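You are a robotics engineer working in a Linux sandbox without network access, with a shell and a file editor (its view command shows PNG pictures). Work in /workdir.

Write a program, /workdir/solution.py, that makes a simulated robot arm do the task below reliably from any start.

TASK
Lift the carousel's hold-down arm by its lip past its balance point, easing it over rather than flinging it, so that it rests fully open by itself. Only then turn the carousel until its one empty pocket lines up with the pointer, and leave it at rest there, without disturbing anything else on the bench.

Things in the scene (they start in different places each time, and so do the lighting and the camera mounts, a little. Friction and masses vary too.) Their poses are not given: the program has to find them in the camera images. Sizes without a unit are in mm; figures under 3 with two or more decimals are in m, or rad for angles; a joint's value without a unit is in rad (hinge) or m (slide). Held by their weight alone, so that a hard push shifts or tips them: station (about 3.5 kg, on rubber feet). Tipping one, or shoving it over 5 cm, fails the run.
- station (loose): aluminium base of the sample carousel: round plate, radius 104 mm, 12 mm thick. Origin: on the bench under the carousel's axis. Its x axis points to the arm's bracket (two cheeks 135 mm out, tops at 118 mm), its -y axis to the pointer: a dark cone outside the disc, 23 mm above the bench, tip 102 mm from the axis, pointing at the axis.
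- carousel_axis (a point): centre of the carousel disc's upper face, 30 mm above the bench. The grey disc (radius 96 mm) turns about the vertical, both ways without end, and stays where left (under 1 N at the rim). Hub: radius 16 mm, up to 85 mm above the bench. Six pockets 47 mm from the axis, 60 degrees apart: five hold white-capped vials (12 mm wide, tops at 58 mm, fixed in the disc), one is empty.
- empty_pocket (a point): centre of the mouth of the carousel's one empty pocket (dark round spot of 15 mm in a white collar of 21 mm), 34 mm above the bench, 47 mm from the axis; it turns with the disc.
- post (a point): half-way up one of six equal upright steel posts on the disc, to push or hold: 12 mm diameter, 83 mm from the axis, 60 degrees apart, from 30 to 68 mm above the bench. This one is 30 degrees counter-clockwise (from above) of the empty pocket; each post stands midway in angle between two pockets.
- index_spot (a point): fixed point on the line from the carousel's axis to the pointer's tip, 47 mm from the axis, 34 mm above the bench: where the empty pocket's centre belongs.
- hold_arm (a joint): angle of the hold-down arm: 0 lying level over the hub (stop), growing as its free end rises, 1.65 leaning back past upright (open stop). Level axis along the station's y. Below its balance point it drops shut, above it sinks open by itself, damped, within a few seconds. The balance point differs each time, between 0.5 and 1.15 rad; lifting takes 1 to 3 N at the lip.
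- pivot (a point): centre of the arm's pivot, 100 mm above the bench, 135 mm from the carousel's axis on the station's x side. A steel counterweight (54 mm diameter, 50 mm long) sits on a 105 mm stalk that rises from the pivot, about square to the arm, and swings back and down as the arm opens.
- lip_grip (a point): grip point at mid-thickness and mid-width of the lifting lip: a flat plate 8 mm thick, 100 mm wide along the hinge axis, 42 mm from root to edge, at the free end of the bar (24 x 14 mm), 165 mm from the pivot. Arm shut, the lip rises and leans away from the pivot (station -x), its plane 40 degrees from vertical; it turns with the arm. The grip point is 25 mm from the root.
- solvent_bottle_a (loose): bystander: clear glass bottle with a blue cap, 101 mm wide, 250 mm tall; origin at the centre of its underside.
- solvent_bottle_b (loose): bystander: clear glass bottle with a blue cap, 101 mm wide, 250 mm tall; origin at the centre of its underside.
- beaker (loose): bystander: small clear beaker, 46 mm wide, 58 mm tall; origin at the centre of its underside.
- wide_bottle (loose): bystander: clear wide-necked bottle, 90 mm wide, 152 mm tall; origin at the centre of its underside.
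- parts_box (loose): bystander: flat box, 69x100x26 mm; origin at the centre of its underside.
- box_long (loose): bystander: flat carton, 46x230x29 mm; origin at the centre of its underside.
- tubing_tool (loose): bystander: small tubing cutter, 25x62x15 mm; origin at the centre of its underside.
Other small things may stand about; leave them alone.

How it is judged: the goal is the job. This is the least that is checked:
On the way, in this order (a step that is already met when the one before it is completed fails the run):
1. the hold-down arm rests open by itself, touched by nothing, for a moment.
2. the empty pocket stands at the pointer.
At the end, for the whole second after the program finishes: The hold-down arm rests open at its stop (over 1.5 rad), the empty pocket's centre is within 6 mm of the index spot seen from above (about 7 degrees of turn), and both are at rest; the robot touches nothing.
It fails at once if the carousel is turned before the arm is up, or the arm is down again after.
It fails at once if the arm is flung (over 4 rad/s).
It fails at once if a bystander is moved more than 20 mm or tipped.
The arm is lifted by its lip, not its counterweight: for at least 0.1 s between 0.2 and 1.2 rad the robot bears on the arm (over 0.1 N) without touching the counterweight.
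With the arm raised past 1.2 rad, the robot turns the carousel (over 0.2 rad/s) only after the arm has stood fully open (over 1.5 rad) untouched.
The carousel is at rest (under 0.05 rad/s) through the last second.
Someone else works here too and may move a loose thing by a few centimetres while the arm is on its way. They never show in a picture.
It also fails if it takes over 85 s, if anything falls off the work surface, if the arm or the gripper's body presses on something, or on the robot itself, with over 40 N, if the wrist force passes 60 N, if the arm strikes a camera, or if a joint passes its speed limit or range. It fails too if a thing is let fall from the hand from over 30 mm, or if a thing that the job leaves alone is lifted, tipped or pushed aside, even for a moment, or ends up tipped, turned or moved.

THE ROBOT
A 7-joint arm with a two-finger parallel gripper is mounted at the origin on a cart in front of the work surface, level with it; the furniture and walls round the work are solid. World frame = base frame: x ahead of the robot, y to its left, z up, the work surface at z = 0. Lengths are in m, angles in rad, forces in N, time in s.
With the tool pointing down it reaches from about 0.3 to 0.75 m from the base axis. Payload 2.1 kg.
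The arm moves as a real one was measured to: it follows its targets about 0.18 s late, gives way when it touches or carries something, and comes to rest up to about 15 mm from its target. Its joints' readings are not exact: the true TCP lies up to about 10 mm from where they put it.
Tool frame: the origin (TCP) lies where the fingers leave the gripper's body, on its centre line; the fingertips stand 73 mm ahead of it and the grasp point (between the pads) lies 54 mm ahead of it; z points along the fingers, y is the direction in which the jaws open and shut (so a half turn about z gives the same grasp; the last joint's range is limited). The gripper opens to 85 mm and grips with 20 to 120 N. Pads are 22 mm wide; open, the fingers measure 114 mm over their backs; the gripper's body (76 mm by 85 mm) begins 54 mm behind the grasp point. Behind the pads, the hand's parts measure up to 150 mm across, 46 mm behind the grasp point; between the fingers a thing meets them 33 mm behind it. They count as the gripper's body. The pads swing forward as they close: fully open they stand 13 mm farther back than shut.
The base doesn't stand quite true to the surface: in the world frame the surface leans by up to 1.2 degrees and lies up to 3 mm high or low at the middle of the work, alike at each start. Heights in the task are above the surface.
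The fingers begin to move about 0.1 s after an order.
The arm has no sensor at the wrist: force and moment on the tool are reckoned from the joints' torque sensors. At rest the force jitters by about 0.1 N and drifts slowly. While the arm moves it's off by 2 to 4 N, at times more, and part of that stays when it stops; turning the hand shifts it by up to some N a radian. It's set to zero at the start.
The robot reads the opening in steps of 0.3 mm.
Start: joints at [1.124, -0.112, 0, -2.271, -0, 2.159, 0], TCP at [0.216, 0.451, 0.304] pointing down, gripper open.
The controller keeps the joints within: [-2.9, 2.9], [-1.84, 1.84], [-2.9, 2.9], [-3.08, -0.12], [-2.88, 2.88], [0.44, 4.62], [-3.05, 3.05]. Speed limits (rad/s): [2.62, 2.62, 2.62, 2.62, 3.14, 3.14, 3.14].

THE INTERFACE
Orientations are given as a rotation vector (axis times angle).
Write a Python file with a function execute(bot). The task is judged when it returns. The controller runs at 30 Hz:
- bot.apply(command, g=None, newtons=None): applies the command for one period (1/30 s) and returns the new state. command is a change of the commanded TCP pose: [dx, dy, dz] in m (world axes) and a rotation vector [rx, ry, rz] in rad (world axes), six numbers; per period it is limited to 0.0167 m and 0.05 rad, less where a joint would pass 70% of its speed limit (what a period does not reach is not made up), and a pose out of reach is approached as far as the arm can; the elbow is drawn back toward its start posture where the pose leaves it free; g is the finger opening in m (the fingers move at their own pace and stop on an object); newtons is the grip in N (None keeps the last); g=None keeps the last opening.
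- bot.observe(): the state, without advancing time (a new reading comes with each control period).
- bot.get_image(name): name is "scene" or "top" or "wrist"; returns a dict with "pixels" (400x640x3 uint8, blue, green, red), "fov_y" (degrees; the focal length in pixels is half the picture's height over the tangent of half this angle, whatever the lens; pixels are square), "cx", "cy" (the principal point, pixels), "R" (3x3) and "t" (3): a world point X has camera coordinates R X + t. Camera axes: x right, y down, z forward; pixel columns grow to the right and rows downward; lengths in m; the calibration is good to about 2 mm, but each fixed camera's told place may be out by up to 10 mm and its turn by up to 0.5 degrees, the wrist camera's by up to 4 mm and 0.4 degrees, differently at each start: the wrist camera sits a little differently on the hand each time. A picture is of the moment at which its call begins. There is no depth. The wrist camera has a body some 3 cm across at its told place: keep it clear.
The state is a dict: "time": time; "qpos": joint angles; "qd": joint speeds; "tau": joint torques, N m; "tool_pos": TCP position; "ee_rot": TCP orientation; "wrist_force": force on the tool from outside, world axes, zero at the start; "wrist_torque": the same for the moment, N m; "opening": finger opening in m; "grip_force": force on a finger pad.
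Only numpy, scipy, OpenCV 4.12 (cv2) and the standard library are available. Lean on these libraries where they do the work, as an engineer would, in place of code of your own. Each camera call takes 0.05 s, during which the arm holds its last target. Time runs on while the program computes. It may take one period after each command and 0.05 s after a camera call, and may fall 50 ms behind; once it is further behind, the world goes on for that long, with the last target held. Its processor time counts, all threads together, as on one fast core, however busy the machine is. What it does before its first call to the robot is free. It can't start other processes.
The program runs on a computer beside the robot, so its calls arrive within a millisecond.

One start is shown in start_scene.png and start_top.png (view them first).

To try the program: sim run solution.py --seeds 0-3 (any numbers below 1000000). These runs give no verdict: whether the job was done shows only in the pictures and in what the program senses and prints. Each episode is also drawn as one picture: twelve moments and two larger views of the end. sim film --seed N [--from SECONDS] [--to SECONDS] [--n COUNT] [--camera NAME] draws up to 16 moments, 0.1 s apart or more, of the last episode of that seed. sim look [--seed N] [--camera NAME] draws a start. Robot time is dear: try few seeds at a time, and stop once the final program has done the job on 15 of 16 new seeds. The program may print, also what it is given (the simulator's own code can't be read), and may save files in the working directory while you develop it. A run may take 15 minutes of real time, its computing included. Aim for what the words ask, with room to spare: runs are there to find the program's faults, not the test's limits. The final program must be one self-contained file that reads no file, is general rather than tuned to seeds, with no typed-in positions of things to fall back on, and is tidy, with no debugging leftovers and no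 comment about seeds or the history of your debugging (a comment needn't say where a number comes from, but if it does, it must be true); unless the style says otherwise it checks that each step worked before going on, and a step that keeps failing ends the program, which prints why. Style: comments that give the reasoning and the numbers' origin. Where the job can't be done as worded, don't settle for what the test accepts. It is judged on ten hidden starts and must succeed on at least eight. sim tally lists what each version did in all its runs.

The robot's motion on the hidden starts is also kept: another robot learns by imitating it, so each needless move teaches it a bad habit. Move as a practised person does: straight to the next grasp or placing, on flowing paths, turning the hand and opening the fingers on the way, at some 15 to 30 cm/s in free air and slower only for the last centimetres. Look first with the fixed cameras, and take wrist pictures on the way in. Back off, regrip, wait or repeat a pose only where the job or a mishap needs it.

View /workdir/start_scene.png

View /workdir/start_top.png

```bash
cd /workdir; ls -la; sim --help; sim run --help; sim look --help; sim film --help; nproc; python3 -c "import numpy,scipy,cv2,sys;print(sys.version,numpy.__version__,scipy.__version__,cv2.__version__)"
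```

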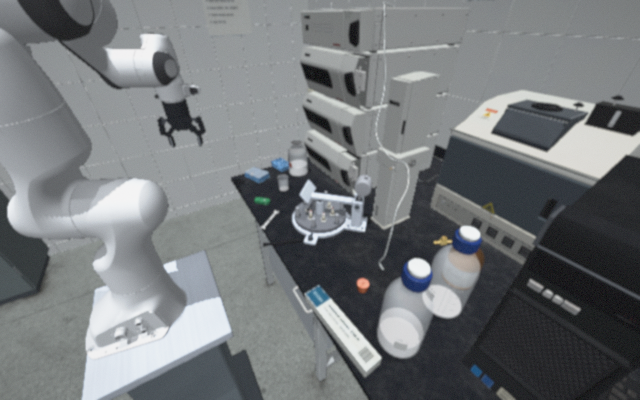

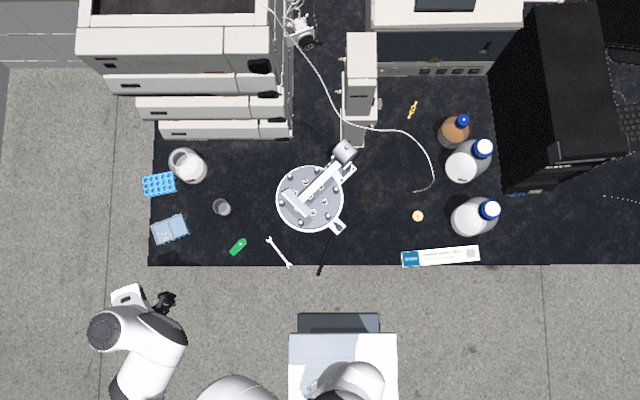

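```text
total 848
drwxr-xr-x  3 agent agent   4096 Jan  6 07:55 .
drwxr-xr-x 23 root  root    4096 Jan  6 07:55 ..
drwxr-xr-x  2 agent agent   4096 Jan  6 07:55 pics
-rw-r--r--  1 agent agent 398233 Jan  1  1970 start_scene.png
-rw-r--r--  1 agent agent 451300 Jan  1  1970 start_top.png
usage: sim [-h] {run,look,film,tally} ...

positional arguments:
  {run,look,film,tally}

options:
  -h, --help            show this help message and exit
usage: sim run [-h] [--seeds SEEDS] [--film] program

positional arguments:
  program

options:
  -h, --help     show this help message and exit
  --seeds SEEDS
  --film
usage: sim look [-h] [--seed SEED] [--camera CAMERA]

options:
  -h, --help       show this help message and exit
  --seed SEED
  --camera CAMERA
usage: sim film [-h] [--seed SEED] [--from START] [--to STOP] [--n N]
                [--camera CAMERA]

options:
  -h, --help       show this help message and exit
  --seed SEED
  --from START
  --to STOP
  --n N
  --camera CAMERA
4
3.13.15 (main, Aug  5 2026, 12:25:43) [GCC 15.3.0] 2.3.5 1.16.1 4.12.0
```

```bash
cd /workdir; for s in 0 1 2 3; do sim look --seed $s; done; sim look --seed 1 --camera wrist; ls pics; sim tally
```

```text
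picture: /workdir/pics/look_1.png
picture: /workdir/pics/look_2.png
picture: /workdir/pics/look_3.png
picture: /workdir/pics/look_4.png
picture: /workdir/pics/look_5.png
look_1.png
look_2.png
look_3.png
look_4.png
look_5.png
no runs yet
```

View /workdir/pics/look_1.png

View /workdir/pics/look_5.png

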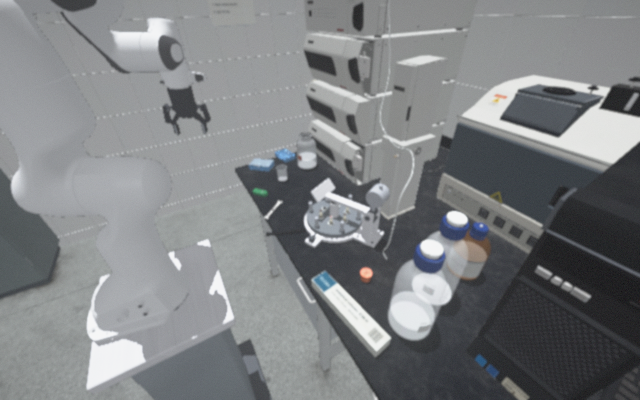

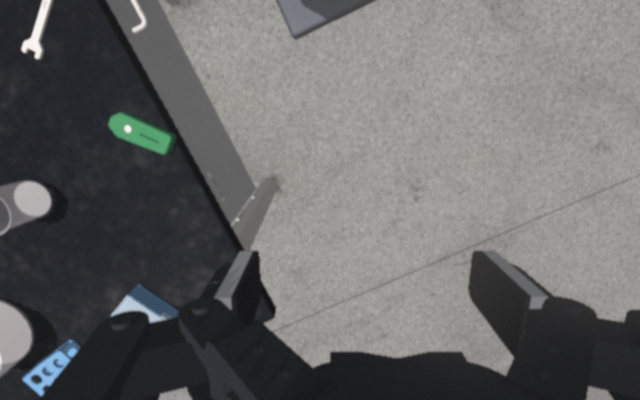

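```bash
cd /workdir; mkdir -p data; cat > grab.py <<'E'
import numpy as np, pickle, os, glob
def execute(bot):
    s=bot.observe()
    d={n:bot.get_image(n) for n in ("scene","top","wrist")}
    d['s']=s
    k=len(glob.glob('/workdir/data/start_*.pkl'))
    import time
    fn='/workdir/data/start_%d.pkl'%(time.time_ns()//1000)
    pickle.dump(d,open(fn,'wb'))
    np.set_printoptions(precision=4,suppress=True)
    print(fn)
    if k==0:
        print(s)
        for n in ("scene","top","wrist"):
            print(n,{a:b for a,b in d[n].items() if a!='pixels'}, -np.array(d[n]['R']).T@d[n]['t'])
E
time sim run grab.py --seeds 0-7; ls data
```

```text
seed 0: ran (1.45 s)
  peaks (forces smoothed over 0.04 s; joint_speed as a share of its limit): {'wrist_N': 0.08, 'joint_speed': 0.0}
  printed:
    /workdir/data/start_1799222264733831.pkl
seed 1: ran (1.45 s)
  peaks (forces smoothed over 0.04 s; joint_speed as a share of its limit): {'wrist_N': 0.08, 'joint_speed': 0.0}
  printed:
    /workdir/data/start_1799222264672676.pkl
    {'time': 0.0, 'qpos': array([ 1.124 , -0.1123, -0.0001, -2.2699,  0.    ,  2.1591, -0.    ]), 'qd': array([-0.0017, -0.    ,  0.0025,  0.0017,  0.0013,  0.002 ,  0.001 ]), 'tau': array([  0.3825, -26.8779,   0.3523,  22.5702,   0.6866,   2.3196,
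             0.1809]), 'tool_pos': array([0.2162, 0.4512, 0.3047]), 'ee_rot': array([-2.6577, -1.6736, -0.002 ]), 'wrist_force': array([0., 0., 0.]), 'wrist_torque': array([ 0.0062, -0.0143,  0.0042]), 'grip_force': 0.0, 'opening': 0.085261}
    scene {'fov_y': 73.76407804723203, 'cx': 320.3704636759919, 'cy': 199.12351361739476, 'R': array([[ 0.8648, -0.5019,  0.0106],
           [-0.2792, -0.4984, -0.8207],
           [ 0.4173,  0.7068, -0.5712]]), 't': array([-0.4416,  0.2623,  0.6763])} [ 0.173  -0.569   0.6063]
    top {'fov_y': 43.71672970913167, 'cx': 322.86583498557616, 'cy': 204.93078932397947, 'R': array([[-0.019 , -0.9998, -0.007 ],
           [-0.9886,  0.0198, -0.149 ],
           [ 0.1491,  0.0041, -0.9888]]), 't': array([0.0714, 0.5076, 1.4386])} [0.2887 0.0555 1.4987]
    wrist {'fov_y': 59.79321778725524, 'cx': 323.5846029938754, 'cy': 194.09434835177882, 'R': array([[-0.9021,  0.4316, -0.0001],
           [ 0.4168,  0.8712,  0.2595],
           [ 0.1121,  0.2341, -0.9657]]), 't': array([ 0.0192, -0.5179,  0.2489])} [0.2053 0.3847 0.3748]
seed 2: ran (1.45 s)
  peaks (forces smoothed over 0.04 s; joint_speed as a share of its limit): {'wrist_N': 0.08, 'joint_speed': 0.0}
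  printed:
    /workdir/data/start_1799222264857166.pkl
seed 3: ran (1.45 s)
  peaks (forces smoothed over 0.04 s; joint_speed as a share of its limit): {'wrist_N': 0.08, 'joint_speed': 0.0}
  printed:
    /workdir/data/start_1799222264782532.pkl
seed 4: ran (1.45 s)
  peaks (forces smoothed over 0.04 s; joint_speed as a share of its limit): {'wrist_N': 0.08, 'joint_speed': 0.0}
  printed:
    /workdir/data/start_1799222274711205.pkl
seed 5: ran (1.45 s)
  peaks (forces smoothed over 0.04 s; joint_speed as a share of its limit): {'wrist_N': 0.08, 'joint_speed': 0.0}
  printed:
    /workdir/data/start_1799222275280121.pkl
seed 6: ran (1.45 s)
  peaks (forces smoothed over 0.04 s; joint_speed as a share of its limit): {'wrist_N': 0.08, 'joint_speed': 0.0}
  printed:
    /workdir/data/start_1799222275165095.pkl
seed 7: ran (1.45 s)
  peaks (forces smoothed over 0.04 s; joint_speed as a share of its limit): {'wrist_N': 0.08, 'joint_speed': 0.0}
  printed:
    /workdir/data/start_1799222275265473.pkl
8 run
start_1799222264672676.pkl
start_1799222264733831.pkl
start_1799222264782532.pkl
start_1799222264857166.pkl
start_1799222274711205.pkl
start_1799222275165095.pkl
start_1799222275265473.pkl
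start_1799222275280121.pkl

real	0m18.692s
user	0m0.030s
sys	0m0.008s
```

```bash
cd /workdir; cd data; mv start_1799222264733831.pkl s0.pkl; mv start_1799222264672676.pkl s1.pkl; mv start_1799222264857166.pkl s2.pkl; mv start_1799222264782532.pkl s3.pkl; mv start_1799222274711205.pkl s4.pkl; mv start_1799222275280121.pkl s5.pkl; mv start_1799222275165095.pkl s6.pkl; mv start_1799222275265473.pkl s7.pkl; cd ..
cat > v1.py <<'E'
import pickle,cv2,numpy as np
from scipy.spatial.transform import Rotation as Ro
np.set_printoptions(precision=4,suppress=True)
T=[];S=[]
for k in range(8):
    d=pickle.load(open(f'data/s{k}.pkl','rb'))
    T.append(cv2.resize(d['top']['pixels'][110:270,230:410],None,fx=2.7,fy=2.7,interpolation=cv2.INTER_CUBIC))
    S.append(cv2.resize(d['scene']['pixels'][130:290,240:420],None,fx=2.7,fy=2.7,interpolation=cv2.INTER_CUBIC))
    w=d['wrist'];s=d['s'];Rt=Ro.from_rotvec(s['ee_rot']).as_matrix()
    print(Rt.T@(-w['R'].T@w['t']-s['tool_pos']), (Rt.T@w['R'].T).ravel(),w['fov_y'])
    print([ (-d[n]['R'].T@d[n]['t'],d[n]['fov_y']) for n in ('scene','top')])
for n,L in (('t',T),('s',S)):
    cv2.imwrite(f'pics/m{n}.png',np.vstack([np.hstack(L[:4]),np.hstack(L[4:])]))
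E
python3 v1.py
```

View /workdir/pics/mt.png

View /workdir/pics/ms.png

```text
[-0.0646  0.0189 -0.0702] [-0.0006  0.9661  0.258  -1.     -0.0006 -0.      0.0001 -0.258   0.9661] 59.79321778725524
[(array([ 0.155 , -0.5885,  0.6069]), 73.76407804723203), (array([0.2937, 0.0646, 1.5065]), 43.71672970913167)]
[-0.0646  0.0189 -0.0702] [-0.0006  0.9661  0.258  -1.     -0.0006 -0.      0.0001 -0.258   0.9661] 59.79321778725524
[(array([ 0.173 , -0.569 ,  0.6063]), 73.76407804723203), (array([0.2887, 0.0555, 1.4987]), 43.71672970913167)]
[-0.0646  0.0189 -0.0702] [-0.0006  0.9661  0.258  -1.     -0.0006 -0.      0.0001 -0.258   0.9661] 59.79321778725524
[(array([ 0.149 , -0.5856,  0.6115]), 73.76407804723203), (array([0.2778, 0.0458, 1.5317]), 43.71672970913167)]
[-0.0646  0.0189 -0.0702] [-0.0006  0.9661  0.258  -1.     -0.0006 -0.      0.0001 -0.258   0.9661] 59.79321778725524
[(array([ 0.1598, -0.5731,  0.6163]), 73.76407804723203), (array([0.2927, 0.0457, 1.5261]), 43.71672970913167)]
[-0.0646  0.0189 -0.0702] [-0.0006  0.9661  0.258  -1.     -0.0006 -0.      0.0001 -0.258   0.9661] 59.79321778725524
[(array([ 0.1655, -0.5636,  0.6314]), 73.76407804723203), (array([0.2918, 0.0532, 1.4936]), 43.71672970913167)]
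[-0.0646  0.0189 -0.0702] [-0.0006  0.9661  0.258  -1.     -0.0006 -0.      0.0001 -0.258   0.9661] 59.79321778725524
[(array([ 0.1639, -0.5583,  0.6069]), 73.76407804723203), (array([0.2669, 0.0524, 1.5243]), 43.71672970913167)]
[-0.0646  0.0189 -0.0702] [-0.0006  0.9661  0.258  -1.     -0.0006 -0.      0.0001 -0.258   0.9661] 59.79321778725524
[(array([ 0.1732, -0.5575,  0.6323]), 73.76407804723203), (array([0.2728, 0.0346, 1.528 ]), 43.71672970913167)]
[-0.0646  0.0189 -0.0702] [-0.0006  0.9661  0.2581 -1.     -0.0006 -0.      0.0001 -0.2581  0.9661] 59.79321778725524
[(array([ 0.1402, -0.5785,  0.6011]), 73.76407804723203), (array([0.2891, 0.0623, 1.4965]), 43.71672970913167)]
```

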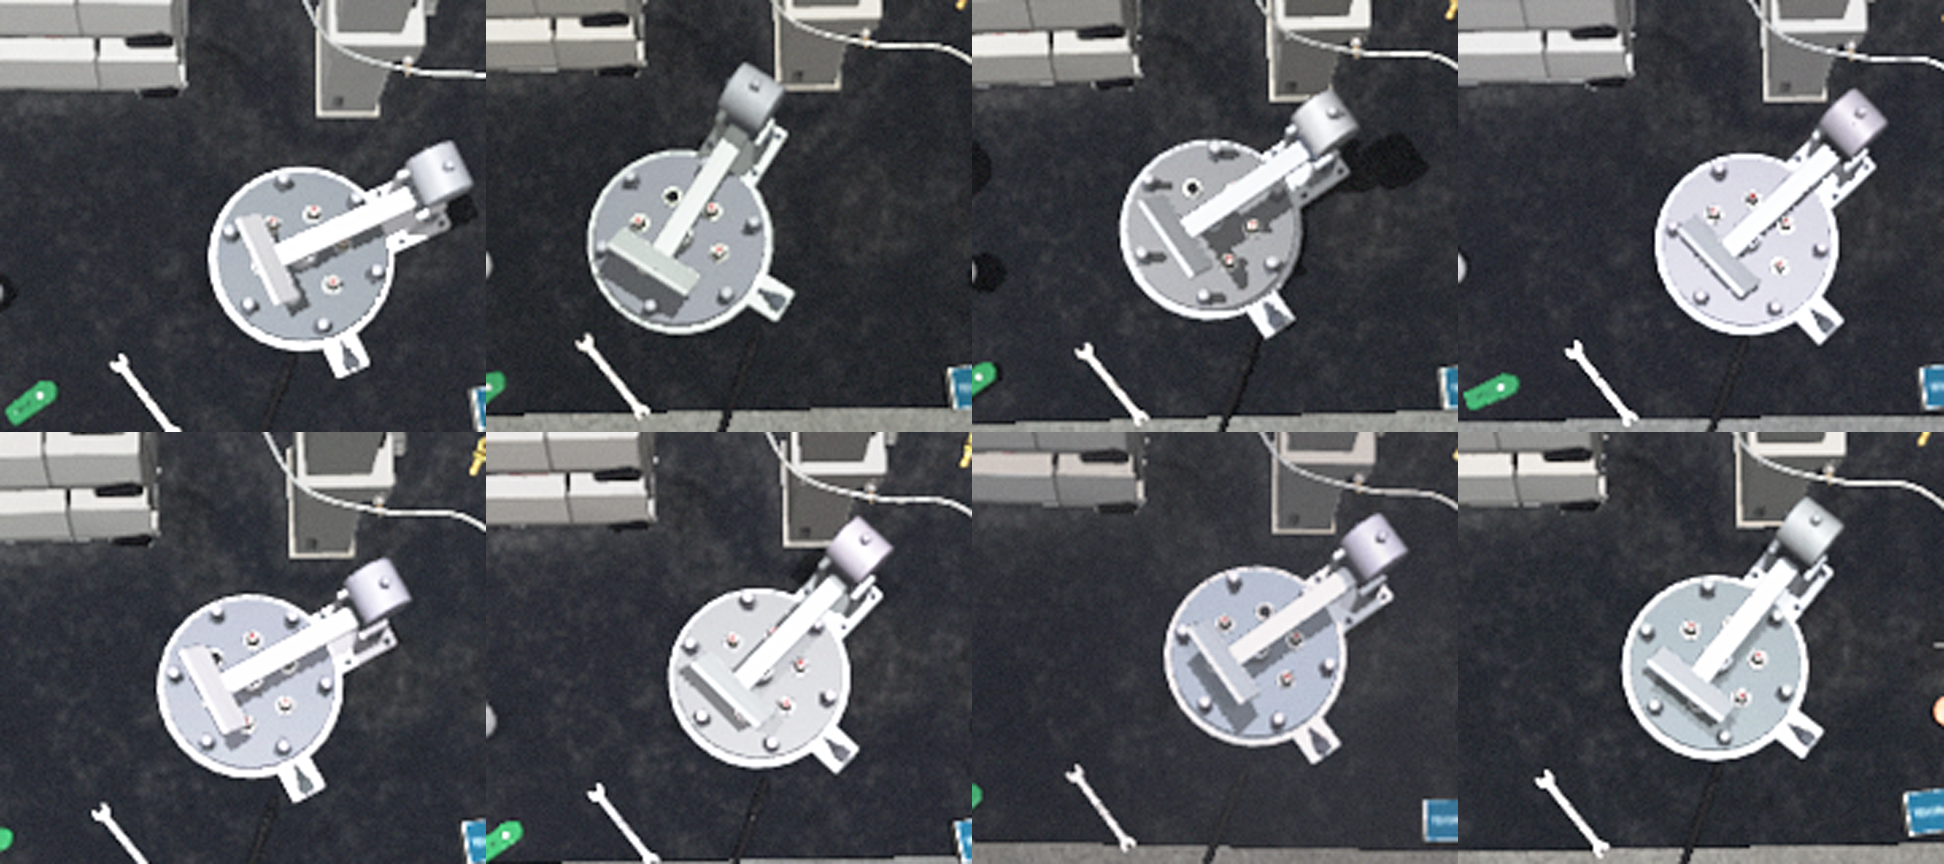

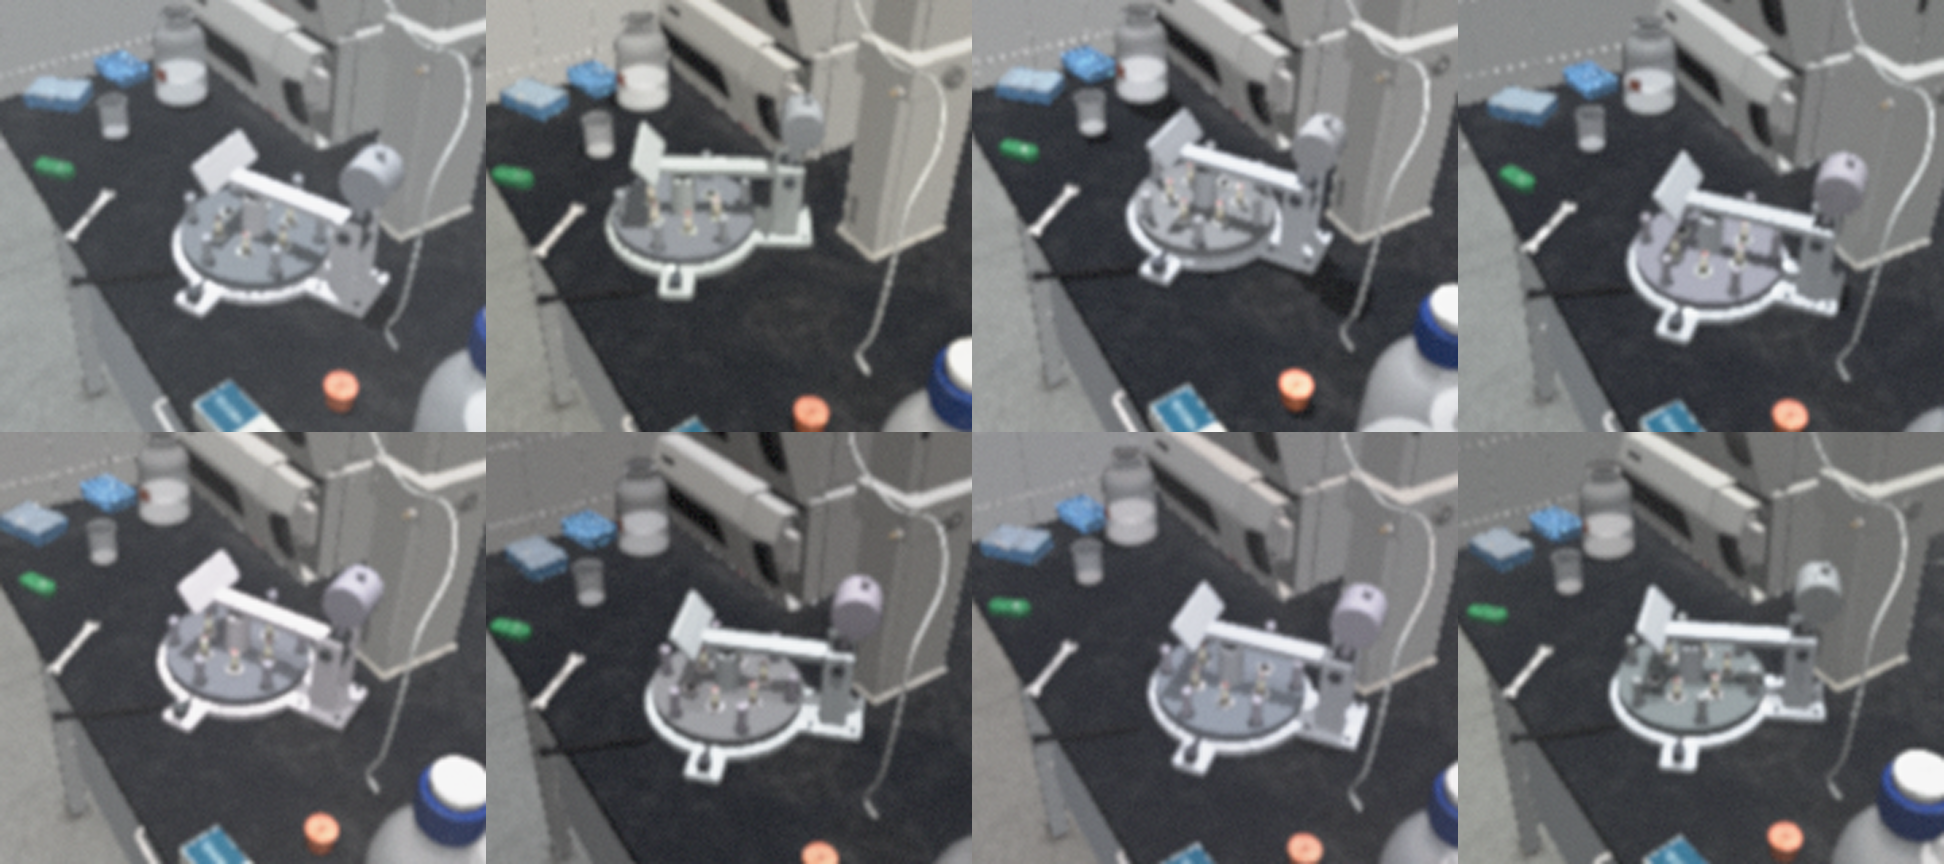

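```bash
cd /workdir; cat > v2.py <<'E'
import pickle,cv2,numpy as np
d=pickle.load(open('data/s1.pkl','rb'))
def grid(im,x0,y0,x1,y1,f):
    o=cv2.resize(im[y0:y1,x0:x1],None,fx=f,fy=f,interpolation=cv2.INTER_CUBIC)
    for x in range(x0,x1,20): cv2.putText(o,str(x),(int((x-x0+.5)*f),12),0,.4,(0,0,255)); cv2.line(o,(int((x-x0+.5)*f),0),(int((x-x0+.5)*f),6),(0,0,255))
    for y in range(y0,y1,20): cv2.putText(o,str(y),(8,int((y-y0+.5)*f)),0,.4,(0,0,255)); cv2.line(o,(0,int((y-y0+.5)*f)),(6,int((y-y0+.5)*f)),(0,0,255))
    return o
cv2.imwrite('pics/a.png',np.hstack([grid(d['top']['pixels'],220,0,440,260,4),grid(d['scene']['pixels'],260,0,480,260,4)]))
E
python3 v2.py
```

View /workdir/pics/a.png

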